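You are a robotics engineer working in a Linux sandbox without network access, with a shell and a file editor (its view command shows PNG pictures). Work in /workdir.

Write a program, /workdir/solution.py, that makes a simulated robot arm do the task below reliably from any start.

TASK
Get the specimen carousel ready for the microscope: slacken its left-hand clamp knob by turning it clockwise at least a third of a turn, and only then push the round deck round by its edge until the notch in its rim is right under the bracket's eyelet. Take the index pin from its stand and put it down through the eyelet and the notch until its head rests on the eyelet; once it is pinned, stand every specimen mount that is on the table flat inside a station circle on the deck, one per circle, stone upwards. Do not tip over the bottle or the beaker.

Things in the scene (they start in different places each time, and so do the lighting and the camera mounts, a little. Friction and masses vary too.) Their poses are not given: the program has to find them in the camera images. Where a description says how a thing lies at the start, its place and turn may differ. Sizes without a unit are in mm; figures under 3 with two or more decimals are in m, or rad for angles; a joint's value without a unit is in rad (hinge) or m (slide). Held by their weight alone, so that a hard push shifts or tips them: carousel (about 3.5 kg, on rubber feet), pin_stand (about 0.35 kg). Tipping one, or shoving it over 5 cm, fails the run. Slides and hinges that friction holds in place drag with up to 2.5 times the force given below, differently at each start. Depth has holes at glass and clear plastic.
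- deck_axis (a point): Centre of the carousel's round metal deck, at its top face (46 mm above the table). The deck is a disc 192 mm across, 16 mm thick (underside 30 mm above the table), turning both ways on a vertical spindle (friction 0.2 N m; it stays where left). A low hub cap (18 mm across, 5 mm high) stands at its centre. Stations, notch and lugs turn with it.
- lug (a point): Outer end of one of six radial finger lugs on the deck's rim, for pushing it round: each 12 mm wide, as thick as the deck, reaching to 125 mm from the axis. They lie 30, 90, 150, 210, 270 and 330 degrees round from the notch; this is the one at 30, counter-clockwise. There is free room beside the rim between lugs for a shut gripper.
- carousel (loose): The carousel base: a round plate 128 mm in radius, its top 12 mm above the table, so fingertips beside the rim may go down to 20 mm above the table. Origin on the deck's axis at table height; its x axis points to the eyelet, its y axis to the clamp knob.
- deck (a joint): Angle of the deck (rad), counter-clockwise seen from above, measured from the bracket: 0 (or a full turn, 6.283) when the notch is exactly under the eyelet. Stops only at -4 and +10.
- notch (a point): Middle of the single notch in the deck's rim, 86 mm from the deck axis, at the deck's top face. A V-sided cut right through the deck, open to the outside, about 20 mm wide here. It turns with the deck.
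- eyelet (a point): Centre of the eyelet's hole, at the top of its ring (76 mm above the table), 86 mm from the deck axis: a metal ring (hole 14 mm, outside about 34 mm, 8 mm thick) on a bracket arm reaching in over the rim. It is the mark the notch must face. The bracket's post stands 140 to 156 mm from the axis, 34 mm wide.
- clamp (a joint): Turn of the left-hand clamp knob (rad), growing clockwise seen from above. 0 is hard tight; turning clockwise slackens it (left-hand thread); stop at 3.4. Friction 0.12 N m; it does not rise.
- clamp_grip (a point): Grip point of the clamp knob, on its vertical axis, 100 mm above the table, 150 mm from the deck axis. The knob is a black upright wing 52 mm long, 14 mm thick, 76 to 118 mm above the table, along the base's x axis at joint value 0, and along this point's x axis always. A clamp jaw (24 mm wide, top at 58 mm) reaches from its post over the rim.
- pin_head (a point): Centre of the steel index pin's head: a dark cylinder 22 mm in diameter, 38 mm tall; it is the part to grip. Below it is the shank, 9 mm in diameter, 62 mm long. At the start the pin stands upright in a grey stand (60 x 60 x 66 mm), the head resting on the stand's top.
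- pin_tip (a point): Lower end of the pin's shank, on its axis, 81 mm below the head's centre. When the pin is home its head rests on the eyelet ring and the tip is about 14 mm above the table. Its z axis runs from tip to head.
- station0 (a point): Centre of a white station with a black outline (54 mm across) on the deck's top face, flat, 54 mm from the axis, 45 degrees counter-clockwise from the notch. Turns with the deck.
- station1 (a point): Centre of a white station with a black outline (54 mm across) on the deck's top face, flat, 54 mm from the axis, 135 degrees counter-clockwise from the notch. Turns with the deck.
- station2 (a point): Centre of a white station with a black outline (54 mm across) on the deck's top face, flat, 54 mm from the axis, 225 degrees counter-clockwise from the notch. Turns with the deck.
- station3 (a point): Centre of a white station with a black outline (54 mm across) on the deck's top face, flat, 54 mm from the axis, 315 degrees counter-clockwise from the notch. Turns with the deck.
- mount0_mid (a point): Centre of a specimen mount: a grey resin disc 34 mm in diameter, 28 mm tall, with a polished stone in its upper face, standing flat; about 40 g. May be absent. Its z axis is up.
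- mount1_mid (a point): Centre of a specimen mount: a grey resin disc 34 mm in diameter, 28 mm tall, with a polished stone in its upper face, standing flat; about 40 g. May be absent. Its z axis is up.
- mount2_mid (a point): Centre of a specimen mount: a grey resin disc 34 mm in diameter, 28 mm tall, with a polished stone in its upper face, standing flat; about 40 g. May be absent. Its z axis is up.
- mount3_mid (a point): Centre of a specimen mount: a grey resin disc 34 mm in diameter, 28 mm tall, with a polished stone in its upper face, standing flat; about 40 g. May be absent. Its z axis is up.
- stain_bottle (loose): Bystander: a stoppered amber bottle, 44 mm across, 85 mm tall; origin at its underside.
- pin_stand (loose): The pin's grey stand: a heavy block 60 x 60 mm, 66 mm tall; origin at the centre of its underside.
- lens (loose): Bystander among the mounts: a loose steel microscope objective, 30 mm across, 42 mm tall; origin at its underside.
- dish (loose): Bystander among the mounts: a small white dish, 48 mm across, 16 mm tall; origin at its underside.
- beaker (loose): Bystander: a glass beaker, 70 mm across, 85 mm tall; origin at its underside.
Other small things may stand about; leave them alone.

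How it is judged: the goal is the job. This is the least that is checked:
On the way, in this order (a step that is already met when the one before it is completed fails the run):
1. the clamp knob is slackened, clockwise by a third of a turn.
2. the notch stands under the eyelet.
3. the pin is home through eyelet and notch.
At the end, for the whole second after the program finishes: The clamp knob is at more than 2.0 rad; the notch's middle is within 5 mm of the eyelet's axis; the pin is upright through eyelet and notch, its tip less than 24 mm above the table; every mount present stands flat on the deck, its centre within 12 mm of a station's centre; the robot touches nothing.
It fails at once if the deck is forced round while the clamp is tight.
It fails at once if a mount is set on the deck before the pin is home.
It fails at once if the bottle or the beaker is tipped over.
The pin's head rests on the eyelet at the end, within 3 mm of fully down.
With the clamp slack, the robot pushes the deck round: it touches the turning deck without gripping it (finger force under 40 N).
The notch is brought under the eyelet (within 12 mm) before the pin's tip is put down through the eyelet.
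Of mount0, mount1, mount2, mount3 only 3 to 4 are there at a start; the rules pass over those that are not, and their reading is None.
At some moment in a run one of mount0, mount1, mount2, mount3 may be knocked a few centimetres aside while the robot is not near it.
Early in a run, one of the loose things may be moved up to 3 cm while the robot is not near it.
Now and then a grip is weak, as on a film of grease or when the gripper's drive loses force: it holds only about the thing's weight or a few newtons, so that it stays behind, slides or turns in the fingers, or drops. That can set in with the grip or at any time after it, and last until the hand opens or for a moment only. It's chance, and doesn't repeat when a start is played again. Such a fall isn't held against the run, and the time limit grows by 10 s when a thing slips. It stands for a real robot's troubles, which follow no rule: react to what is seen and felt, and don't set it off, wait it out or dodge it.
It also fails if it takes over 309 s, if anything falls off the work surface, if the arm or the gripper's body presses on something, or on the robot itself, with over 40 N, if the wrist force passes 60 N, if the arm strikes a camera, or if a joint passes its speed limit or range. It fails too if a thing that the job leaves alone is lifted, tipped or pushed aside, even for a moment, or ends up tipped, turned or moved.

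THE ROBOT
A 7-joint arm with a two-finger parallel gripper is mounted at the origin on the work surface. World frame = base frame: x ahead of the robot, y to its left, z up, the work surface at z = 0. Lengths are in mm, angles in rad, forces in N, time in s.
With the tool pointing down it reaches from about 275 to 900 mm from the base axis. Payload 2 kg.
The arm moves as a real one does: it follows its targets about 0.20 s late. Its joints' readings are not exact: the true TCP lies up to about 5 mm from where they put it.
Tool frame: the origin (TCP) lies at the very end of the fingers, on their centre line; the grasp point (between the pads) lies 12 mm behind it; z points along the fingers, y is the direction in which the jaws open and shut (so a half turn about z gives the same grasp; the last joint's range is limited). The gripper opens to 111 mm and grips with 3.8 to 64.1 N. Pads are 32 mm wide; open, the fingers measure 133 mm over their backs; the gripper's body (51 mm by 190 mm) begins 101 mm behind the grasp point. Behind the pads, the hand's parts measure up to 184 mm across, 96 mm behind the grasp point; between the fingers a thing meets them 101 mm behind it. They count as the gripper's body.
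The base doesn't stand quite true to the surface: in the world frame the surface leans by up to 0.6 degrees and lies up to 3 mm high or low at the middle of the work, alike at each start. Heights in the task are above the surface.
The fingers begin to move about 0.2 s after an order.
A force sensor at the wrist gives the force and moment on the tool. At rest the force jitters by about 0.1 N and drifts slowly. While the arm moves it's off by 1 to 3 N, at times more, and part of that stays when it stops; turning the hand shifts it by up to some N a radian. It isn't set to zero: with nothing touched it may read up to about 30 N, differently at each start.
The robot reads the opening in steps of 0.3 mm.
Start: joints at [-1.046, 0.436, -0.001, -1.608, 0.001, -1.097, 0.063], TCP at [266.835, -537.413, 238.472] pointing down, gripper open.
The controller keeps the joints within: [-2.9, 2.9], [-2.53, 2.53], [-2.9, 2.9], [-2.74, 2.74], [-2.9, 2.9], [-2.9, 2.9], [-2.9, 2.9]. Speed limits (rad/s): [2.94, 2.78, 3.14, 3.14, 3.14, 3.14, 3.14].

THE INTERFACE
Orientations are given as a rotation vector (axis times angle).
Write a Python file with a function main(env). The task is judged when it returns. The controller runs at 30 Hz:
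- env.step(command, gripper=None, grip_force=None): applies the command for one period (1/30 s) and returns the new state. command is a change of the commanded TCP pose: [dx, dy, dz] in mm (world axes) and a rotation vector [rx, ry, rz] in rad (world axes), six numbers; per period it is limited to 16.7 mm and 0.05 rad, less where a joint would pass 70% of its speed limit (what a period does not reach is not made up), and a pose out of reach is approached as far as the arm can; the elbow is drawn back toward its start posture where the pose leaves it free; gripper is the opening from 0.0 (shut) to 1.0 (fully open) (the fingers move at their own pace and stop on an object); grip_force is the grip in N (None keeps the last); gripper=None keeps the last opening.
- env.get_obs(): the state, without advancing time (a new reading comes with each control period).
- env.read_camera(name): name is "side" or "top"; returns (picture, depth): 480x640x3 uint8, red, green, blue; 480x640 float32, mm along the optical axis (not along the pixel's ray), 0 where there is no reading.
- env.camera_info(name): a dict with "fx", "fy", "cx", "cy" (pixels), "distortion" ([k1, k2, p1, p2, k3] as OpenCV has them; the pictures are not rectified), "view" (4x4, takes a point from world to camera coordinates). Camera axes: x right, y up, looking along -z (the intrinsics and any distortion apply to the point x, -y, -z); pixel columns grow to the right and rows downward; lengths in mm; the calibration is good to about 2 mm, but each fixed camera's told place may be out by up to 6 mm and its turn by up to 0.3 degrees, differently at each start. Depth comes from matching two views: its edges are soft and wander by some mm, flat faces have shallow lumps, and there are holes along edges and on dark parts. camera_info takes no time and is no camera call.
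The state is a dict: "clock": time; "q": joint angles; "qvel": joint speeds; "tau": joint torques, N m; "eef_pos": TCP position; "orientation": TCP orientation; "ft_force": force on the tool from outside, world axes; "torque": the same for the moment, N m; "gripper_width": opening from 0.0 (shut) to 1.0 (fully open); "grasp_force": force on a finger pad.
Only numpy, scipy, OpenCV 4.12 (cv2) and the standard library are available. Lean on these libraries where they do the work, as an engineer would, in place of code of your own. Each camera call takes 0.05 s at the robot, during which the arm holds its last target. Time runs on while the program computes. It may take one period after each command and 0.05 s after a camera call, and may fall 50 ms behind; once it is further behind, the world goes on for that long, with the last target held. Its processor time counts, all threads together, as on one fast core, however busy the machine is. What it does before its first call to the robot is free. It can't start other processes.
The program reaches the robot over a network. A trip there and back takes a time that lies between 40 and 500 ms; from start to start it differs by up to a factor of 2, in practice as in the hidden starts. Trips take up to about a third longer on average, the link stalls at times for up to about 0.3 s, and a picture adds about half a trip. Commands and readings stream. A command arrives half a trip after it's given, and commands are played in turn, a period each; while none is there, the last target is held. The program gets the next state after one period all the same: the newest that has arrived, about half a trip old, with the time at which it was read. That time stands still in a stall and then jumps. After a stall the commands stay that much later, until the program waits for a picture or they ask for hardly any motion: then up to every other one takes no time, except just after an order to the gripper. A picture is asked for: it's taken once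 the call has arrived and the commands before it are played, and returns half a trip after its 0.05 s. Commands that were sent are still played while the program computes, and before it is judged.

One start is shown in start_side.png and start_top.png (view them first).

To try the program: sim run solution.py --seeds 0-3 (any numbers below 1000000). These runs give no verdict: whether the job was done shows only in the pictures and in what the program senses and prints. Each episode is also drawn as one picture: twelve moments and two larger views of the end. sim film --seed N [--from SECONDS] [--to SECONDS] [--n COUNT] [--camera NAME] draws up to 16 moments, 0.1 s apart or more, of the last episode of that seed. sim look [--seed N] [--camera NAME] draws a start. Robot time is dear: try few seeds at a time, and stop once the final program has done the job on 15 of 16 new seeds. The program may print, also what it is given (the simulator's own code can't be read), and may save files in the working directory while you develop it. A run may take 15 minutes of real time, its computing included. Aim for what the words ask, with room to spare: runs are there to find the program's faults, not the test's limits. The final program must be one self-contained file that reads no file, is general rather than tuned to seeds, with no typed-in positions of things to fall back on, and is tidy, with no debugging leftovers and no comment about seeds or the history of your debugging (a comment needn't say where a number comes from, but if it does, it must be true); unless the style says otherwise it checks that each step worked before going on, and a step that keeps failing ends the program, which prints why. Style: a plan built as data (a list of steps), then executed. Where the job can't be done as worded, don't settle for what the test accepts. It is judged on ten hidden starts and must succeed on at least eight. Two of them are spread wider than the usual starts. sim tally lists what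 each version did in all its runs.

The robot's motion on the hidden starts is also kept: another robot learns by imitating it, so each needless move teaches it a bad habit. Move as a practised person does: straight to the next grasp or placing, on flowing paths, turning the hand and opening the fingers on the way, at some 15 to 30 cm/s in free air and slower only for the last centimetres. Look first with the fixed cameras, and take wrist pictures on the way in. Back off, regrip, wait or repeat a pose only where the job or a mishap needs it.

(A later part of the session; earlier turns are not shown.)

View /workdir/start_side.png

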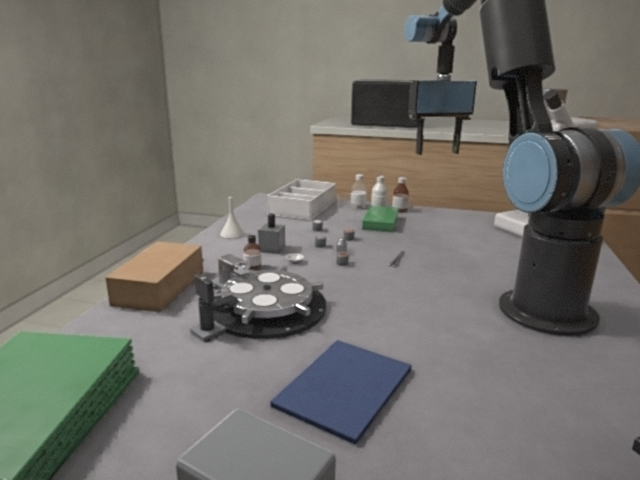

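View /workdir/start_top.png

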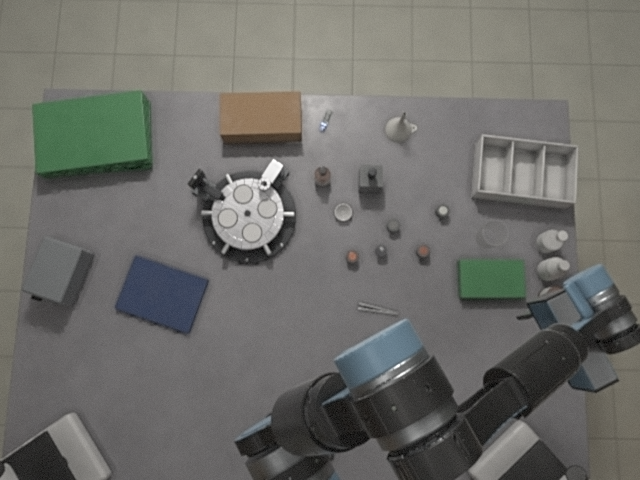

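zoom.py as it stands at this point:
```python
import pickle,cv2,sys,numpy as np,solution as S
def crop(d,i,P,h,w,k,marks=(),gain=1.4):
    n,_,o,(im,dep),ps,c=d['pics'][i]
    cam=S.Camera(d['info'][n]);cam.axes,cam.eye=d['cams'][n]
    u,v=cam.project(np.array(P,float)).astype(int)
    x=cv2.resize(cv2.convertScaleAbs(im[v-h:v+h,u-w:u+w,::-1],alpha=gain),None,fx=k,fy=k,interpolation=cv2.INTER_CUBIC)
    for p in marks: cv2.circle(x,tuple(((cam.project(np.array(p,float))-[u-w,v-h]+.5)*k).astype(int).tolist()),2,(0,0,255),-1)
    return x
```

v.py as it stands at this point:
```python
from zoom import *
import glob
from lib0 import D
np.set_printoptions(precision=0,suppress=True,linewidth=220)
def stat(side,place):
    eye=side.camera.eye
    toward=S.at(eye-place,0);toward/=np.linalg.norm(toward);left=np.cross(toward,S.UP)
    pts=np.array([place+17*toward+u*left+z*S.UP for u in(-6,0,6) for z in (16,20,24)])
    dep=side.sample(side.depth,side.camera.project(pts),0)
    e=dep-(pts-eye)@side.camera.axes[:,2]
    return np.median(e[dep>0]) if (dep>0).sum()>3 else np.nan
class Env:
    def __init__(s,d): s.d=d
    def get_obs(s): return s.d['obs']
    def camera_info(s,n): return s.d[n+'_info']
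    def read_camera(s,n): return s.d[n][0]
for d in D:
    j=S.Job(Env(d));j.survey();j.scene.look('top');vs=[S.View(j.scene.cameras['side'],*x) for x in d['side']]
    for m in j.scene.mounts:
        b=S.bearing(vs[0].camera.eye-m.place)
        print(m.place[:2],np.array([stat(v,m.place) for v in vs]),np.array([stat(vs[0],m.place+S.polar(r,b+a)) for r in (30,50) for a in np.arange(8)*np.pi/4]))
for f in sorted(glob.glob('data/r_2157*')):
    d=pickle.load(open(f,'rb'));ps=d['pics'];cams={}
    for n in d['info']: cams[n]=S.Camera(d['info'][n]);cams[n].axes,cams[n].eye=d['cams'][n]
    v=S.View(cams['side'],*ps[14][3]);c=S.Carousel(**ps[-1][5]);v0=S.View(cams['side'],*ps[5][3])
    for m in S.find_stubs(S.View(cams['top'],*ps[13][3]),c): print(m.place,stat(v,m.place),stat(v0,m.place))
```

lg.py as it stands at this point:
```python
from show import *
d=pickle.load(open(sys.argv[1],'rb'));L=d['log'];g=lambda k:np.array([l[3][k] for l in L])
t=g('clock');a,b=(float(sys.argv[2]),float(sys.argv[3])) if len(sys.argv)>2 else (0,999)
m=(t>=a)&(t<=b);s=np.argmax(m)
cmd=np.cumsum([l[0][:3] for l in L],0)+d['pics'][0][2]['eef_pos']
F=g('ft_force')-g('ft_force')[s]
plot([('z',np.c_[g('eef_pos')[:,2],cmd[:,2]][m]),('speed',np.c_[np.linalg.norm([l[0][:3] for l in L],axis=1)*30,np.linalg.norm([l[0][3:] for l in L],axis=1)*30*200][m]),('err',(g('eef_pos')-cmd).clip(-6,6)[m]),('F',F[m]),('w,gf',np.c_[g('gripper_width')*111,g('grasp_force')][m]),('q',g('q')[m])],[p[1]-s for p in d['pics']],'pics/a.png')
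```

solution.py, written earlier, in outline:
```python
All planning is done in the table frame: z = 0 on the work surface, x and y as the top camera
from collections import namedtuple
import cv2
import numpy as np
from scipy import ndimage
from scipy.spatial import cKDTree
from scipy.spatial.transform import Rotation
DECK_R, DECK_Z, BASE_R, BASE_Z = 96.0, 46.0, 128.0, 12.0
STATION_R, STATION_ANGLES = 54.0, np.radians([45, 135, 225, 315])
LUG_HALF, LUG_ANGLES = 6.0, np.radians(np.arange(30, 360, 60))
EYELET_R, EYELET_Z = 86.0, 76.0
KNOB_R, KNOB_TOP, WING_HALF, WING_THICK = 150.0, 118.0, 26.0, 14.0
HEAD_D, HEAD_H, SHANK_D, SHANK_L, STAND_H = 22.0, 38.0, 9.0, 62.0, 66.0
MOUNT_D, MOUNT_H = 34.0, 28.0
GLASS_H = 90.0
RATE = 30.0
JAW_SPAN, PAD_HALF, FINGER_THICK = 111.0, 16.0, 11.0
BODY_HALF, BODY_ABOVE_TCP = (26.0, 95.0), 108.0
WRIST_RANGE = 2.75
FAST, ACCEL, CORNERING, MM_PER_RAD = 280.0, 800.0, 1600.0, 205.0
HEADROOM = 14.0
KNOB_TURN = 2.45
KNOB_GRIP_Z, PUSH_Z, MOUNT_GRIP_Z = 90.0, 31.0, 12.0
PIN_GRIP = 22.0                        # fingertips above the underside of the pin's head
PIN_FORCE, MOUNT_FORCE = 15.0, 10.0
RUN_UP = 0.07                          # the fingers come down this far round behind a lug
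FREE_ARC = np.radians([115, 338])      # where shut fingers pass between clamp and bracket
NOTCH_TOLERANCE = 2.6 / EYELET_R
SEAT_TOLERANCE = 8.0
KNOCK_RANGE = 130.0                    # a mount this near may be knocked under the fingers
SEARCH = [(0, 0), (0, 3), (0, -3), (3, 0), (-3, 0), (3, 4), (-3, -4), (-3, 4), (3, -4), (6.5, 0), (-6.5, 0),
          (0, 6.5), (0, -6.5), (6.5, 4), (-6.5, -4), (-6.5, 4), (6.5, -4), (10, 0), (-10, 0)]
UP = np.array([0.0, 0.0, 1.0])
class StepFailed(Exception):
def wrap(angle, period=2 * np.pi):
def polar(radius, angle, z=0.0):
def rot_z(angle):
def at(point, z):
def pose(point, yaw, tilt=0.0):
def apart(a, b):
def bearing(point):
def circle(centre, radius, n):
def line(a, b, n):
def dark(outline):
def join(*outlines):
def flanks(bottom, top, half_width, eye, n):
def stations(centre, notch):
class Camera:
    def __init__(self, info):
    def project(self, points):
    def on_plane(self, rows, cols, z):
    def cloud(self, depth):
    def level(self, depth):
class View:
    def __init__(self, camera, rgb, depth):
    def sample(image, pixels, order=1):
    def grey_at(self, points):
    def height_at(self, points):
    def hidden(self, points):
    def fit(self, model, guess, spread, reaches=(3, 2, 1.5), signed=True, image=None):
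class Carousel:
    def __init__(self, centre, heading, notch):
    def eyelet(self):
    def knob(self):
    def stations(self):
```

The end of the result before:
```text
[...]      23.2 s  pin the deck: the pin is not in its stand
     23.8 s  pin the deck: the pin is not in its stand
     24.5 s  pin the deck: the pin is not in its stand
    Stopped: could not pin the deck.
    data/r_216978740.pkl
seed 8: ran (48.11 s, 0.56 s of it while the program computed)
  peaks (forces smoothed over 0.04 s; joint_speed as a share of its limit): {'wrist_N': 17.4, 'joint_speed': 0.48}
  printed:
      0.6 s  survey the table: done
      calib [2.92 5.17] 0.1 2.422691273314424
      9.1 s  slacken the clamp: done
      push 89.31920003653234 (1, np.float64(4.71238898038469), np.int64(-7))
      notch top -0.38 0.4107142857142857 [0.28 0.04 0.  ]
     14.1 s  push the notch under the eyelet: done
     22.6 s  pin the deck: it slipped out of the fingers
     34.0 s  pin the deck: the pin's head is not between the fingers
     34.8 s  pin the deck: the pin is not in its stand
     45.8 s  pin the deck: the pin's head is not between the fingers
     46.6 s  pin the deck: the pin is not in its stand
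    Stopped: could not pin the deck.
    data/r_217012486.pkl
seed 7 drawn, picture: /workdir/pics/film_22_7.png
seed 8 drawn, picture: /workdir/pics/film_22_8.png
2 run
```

```bash
cd /workdir; cat > v.py <<'E'
from zoom import *
d=pickle.load(open('data/r_216936705.pkl','rb'));ps=d['pics']
tops=[i for i,p in enumerate(ps) if p[0]=='top' and p[4][2]>170];print(tops)
r=[crop(d,i,[570,-20,20],45,75,3) for i in [2]+tops]
i=[k for k,p in enumerate(ps) if p[0]=='side' and p[4][2]>150][0]
c=S.Carousel(**ps[i][5]);P=d['frame'][0].inv().apply(ps[i][2]['eef_pos']-d['frame'][1])
h=crop(d,i,c.eyelet+[0,0,50],45,25,6,[c.eyelet,P,S.at(P,96)])
A=np.hstack([np.vstack([np.hstack(r[:3]),np.hstack(r[3:6])]),h])
r=[]
for f in ('data/r_216978740.pkl','data/r_217012486.pkl'):
    d=pickle.load(open(f,'rb'));ps=d['pics']
    i=[i for i,p in enumerate(ps) if p[0]=='top' and p[4][2]>170][0]
    r.append(crop(d,i,[620,-20,20],70,110,3,gain=1.2))
B=np.hstack(r)
cv2.imwrite('pics/a.png',np.vstack([A,np.pad(B,((0,0),(0,A.shape[1]-B.shape[1]),(0,0)))]))
E
python3 v.py; python3 lg.py data/r_216936705.pkl 19 26; cp pics/a.png pics/c.png; python3 v.py
```

View /workdir/pics/a.png

View /workdir/pics/c.png

View /workdir/pics/film_20_6.png

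```text
[0, 9, 12, 15, 18, 21]
[0, 9, 12, 15, 18, 21]
Traceback (most recent call last):
  File "/workdir/v.py", line 6, in <module>
    c=S.Carousel(**ps[i][5]);P=d['frame'][0].inv().apply(ps[i][2]['eef_pos']-d['frame'][1])
TypeError: solution.Carousel() argument after ** must be a mapping, not NoneType
Traceback (most recent call last):
  File "/workdir/v.py", line 6, in <module>
    c=S.Carousel(**ps[i][5]);P=d['frame'][0].inv().apply(ps[i][2]['eef_pos']-d['frame'][1])
TypeError: solution.Carousel() argument after ** must be a mapping, not NoneType
```

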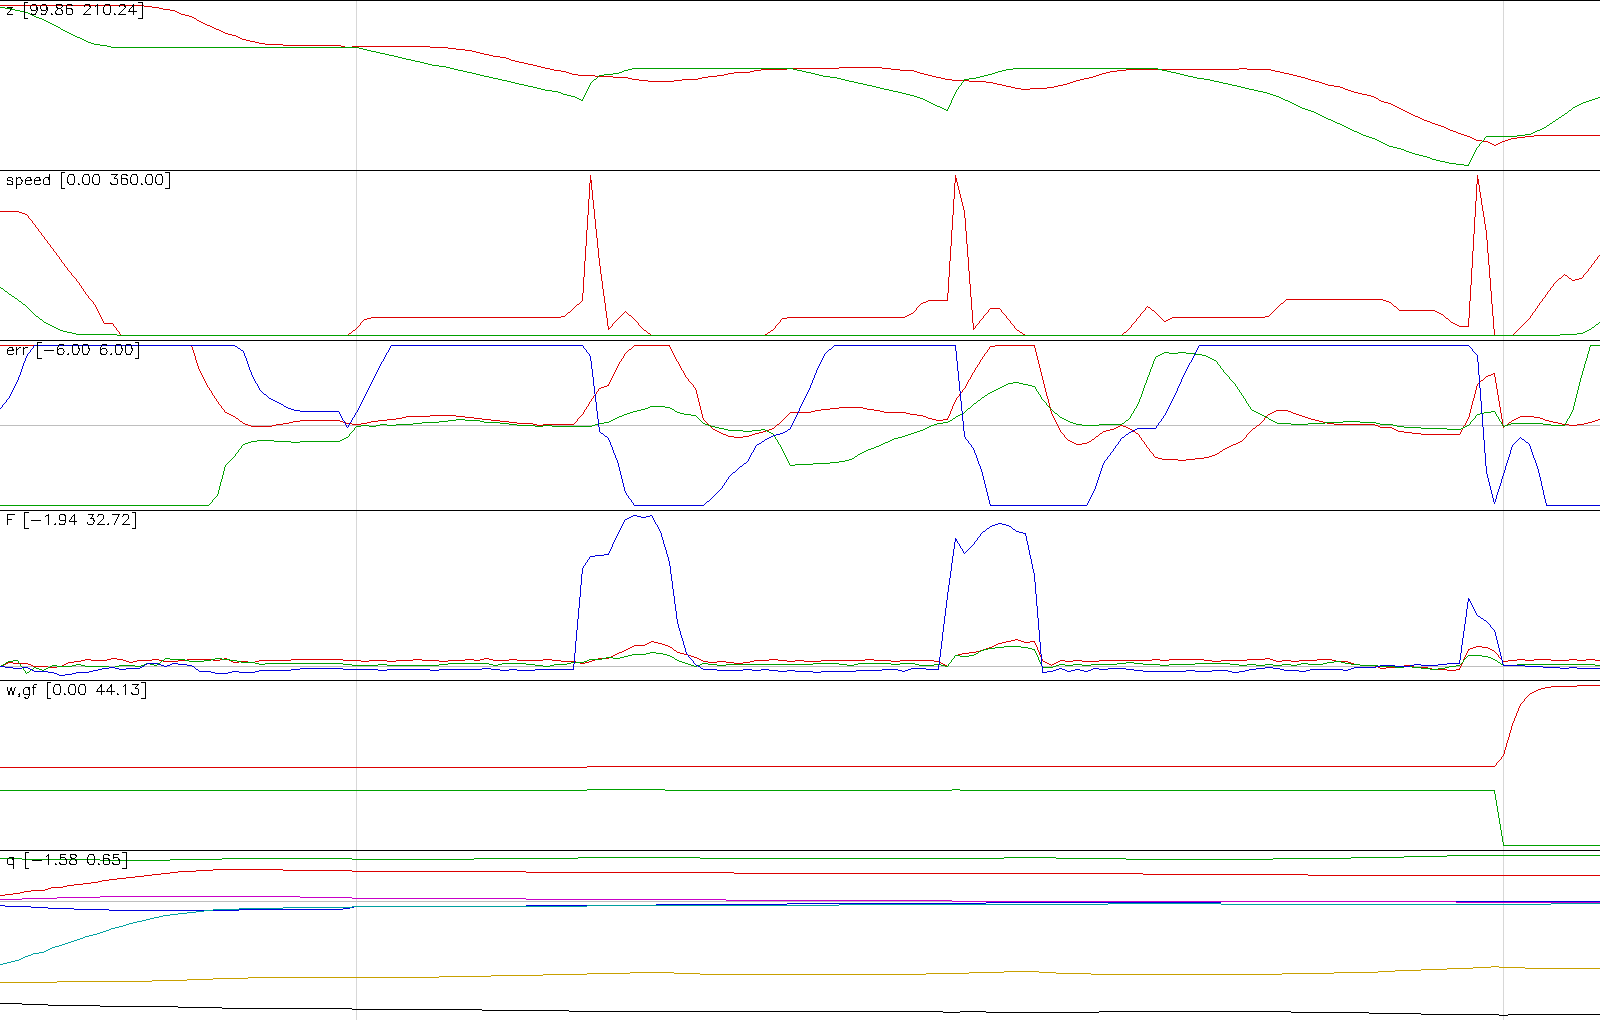

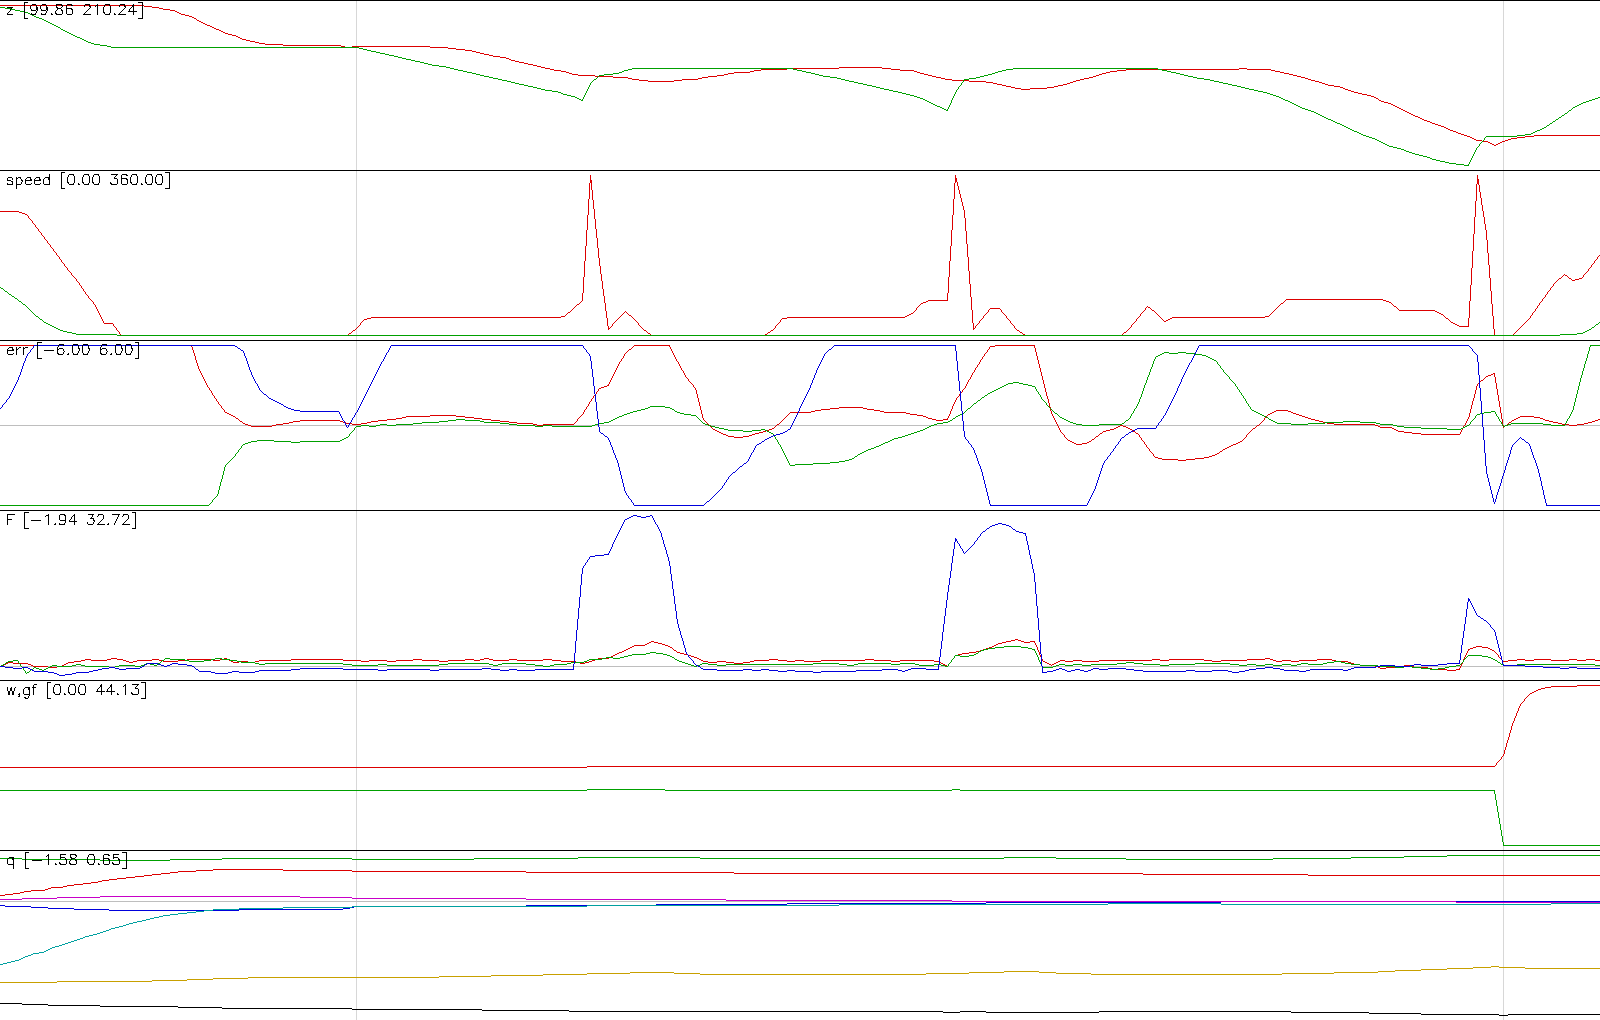

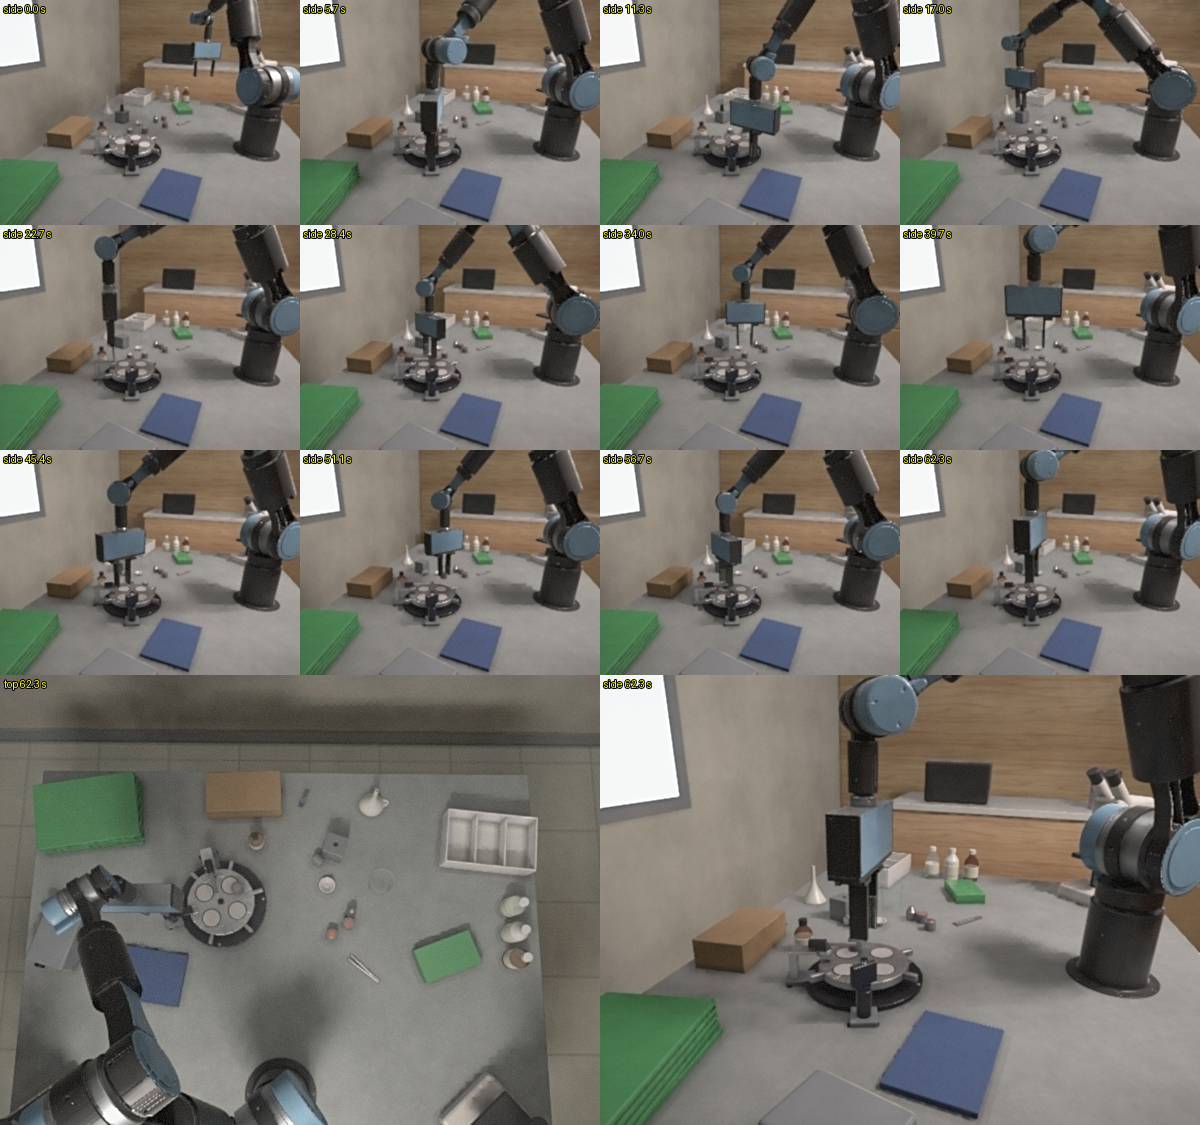

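```bash
cd /workdir; sed -i "s/p\[0\]=='side' and p\[4\]\[2\]>150\]/p[0]=='side' and p[4][2]>150 and k>2]/; s/p\[4\]\[2\]>170\]/p[4][2]>170 and i>2]/" v.py; python3 v.py
```

View /workdir/pics/a.png

```text
[9, 12, 15, 18, 21]
```

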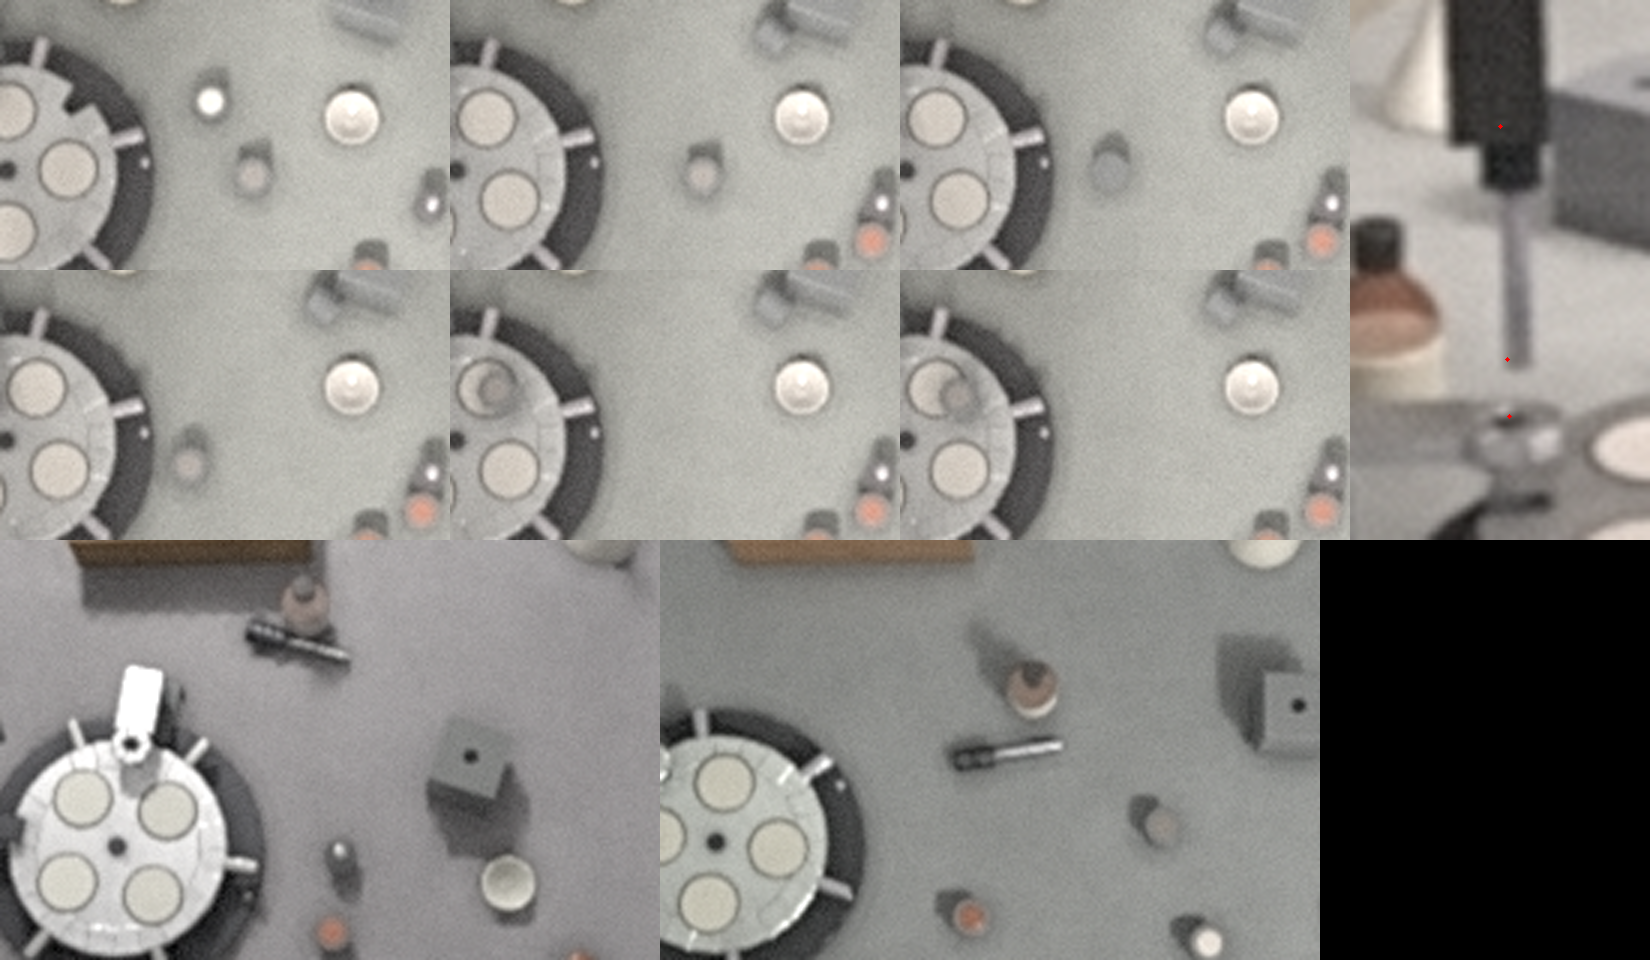

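```bash
cd /workdir; cat > v.py <<'E'
from zoom import *
import glob
from solution import *
np.set_printoptions(precision=2,suppress=True,linewidth=220)
def colour(view,pts): 
    px=view.camera.project(pts);return np.stack([view.sample(view.tone[...,k],px) for k in range(3)],-1)
def sight(side,hand):
    along=polar(1.,hand[3])
    # head: 2D search
    us=np.arange(-16,16.1,.5);zs=np.arange(-22,12.1,1.)
    U,Z=np.meshgrid(np.arange(-40,40.1,.5),np.arange(-125,0.1,1.))
    P=hand[:3]+U[...,None]*along+Z[...,None]*UP
    img=colour(side,P);return img
ims=[]
for f in sorted(glob.glob('data/r_*')):
    d=pickle.load(open(f,'rb'));ps=d['pics'];cams={}
    for n in d['info']: cams[n]=S.Camera(d['info'][n]);cams[n].axes,cams[n].eye=d['cams'][n]
    c=S.Carousel(**ps[2][5]);v=View(cams['top'],*ps[2][3])
    def feats(v,c):
        white=np.median(colour(v,join(*[circle(s,21.5,12) for s in c.stations])[0]),0)
        out=[]
        for s in find_stubs(v,c):
            if s.likeness[0]>1.5: continue
            face=np.median(colour(v,s.place+28*UP+polar(np.array([[3.],[6],[9]]),np.arange(12)*np.pi/6)).reshape(-1,3),0)
            rim=np.median(colour(v,circle(s.place+28*UP,15.5,16)[0]),0)
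            out.append((s.place.round().astype(int).tolist(),round(float((face-white)@[1,0,-1]),3),round(float((face-rim).mean()),2)))
        return [o for o in out if o[1]<.25]
    print(f,feats(v,c))
    if '6936705' in f:
        for i in (9,12,15,18,21): print('   ',feats(View(cams['top'],*ps[i][3]),S.Carousel(**ps[i][5])))
    for k,p in enumerate(ps):
        if p[0]=='side' and k>2 and p[4][2]>150 and apart(p[4],c.eyelet)<12:
            P=d['frame'][0].inv().apply(p[2]['eef_pos']-d['frame'][1])
            x=sight(View(cams['side'],*p[3]),pose(P,p[4][3]))[::-1]
            x=np.clip((np.exp(x)-20)*1.4,0,255).astype(np.uint8)[...,::-1]
            ims.append(cv2.resize(x,None,fx=1.3,fy=2.6))
cv2.imwrite('pics/a.png',np.hstack(ims))
E
python3 v.py
```

View /workdir/pics/a.png

```text
data/r_215752748.pkl [([425, -286, 0], 0.016, 0.12), ([402, -194, 0], 0.003, 0.59)]
data/r_215759097.pkl [([636, -282, 0], 0.014, 0.48), ([535, -121, 0], 0.01, 0.18)]
data/r_216364680.pkl [([637, -8, 0], 0.009, 0.43), ([473, -123, 0], 0.025, 0.17)]
data/r_216369253.pkl [([464, -199, 0], 0.004, 0.59)]
data/r_216371465.pkl [([506, -68, 0], 0.003, 0.17), ([472, -303, 0], -0.009, 0.48)]
data/r_216596100.pkl [([641, -43, 0], 0.024, 0.46), ([611, -312, 0], 0.006, 0.24)]
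data/r_216936705.pkl [([602, -3, 0], -0.016, 0.51), ([534, -42, 0], 0.004, 0.16), ([470, -249, 0], 0.245, 0.06)]
    [([659, -100, 0], -0.051, 0.05), ([533, -42, 0], 0.003, 0.16), ([477, -193, 0], 0.245, 0.07)]
    [([659, -102, 0], -0.053, 0.08), ([535, -7, 0], -0.055, 0.03), ([477, -193, 0], 0.248, 0.07)]
    [([659, -100, 0], -0.052, 0.07), ([516, 14, 0], 0.002, 0.16), ([477, -193, 0], 0.249, 0.07)]
    [([659, -101, 0], -0.053, 0.07), ([477, -193, 0], 0.247, 0.07), ([574, 138, 46], 0.005, 0.08)]
    [([662, -100, 0], -0.052, 0.07), ([568, 127, 46], 0.005, 0.09)]
data/r_216978740.pkl [([422, -409, 0], 0.002, 0.54), ([398, -179, 0], 0.005, 0.21)]
data/r_217012486.pkl [([554, -176, 0], 0.001, 0.06), ([450, -215, 0], 0.005, 0.46)]
```

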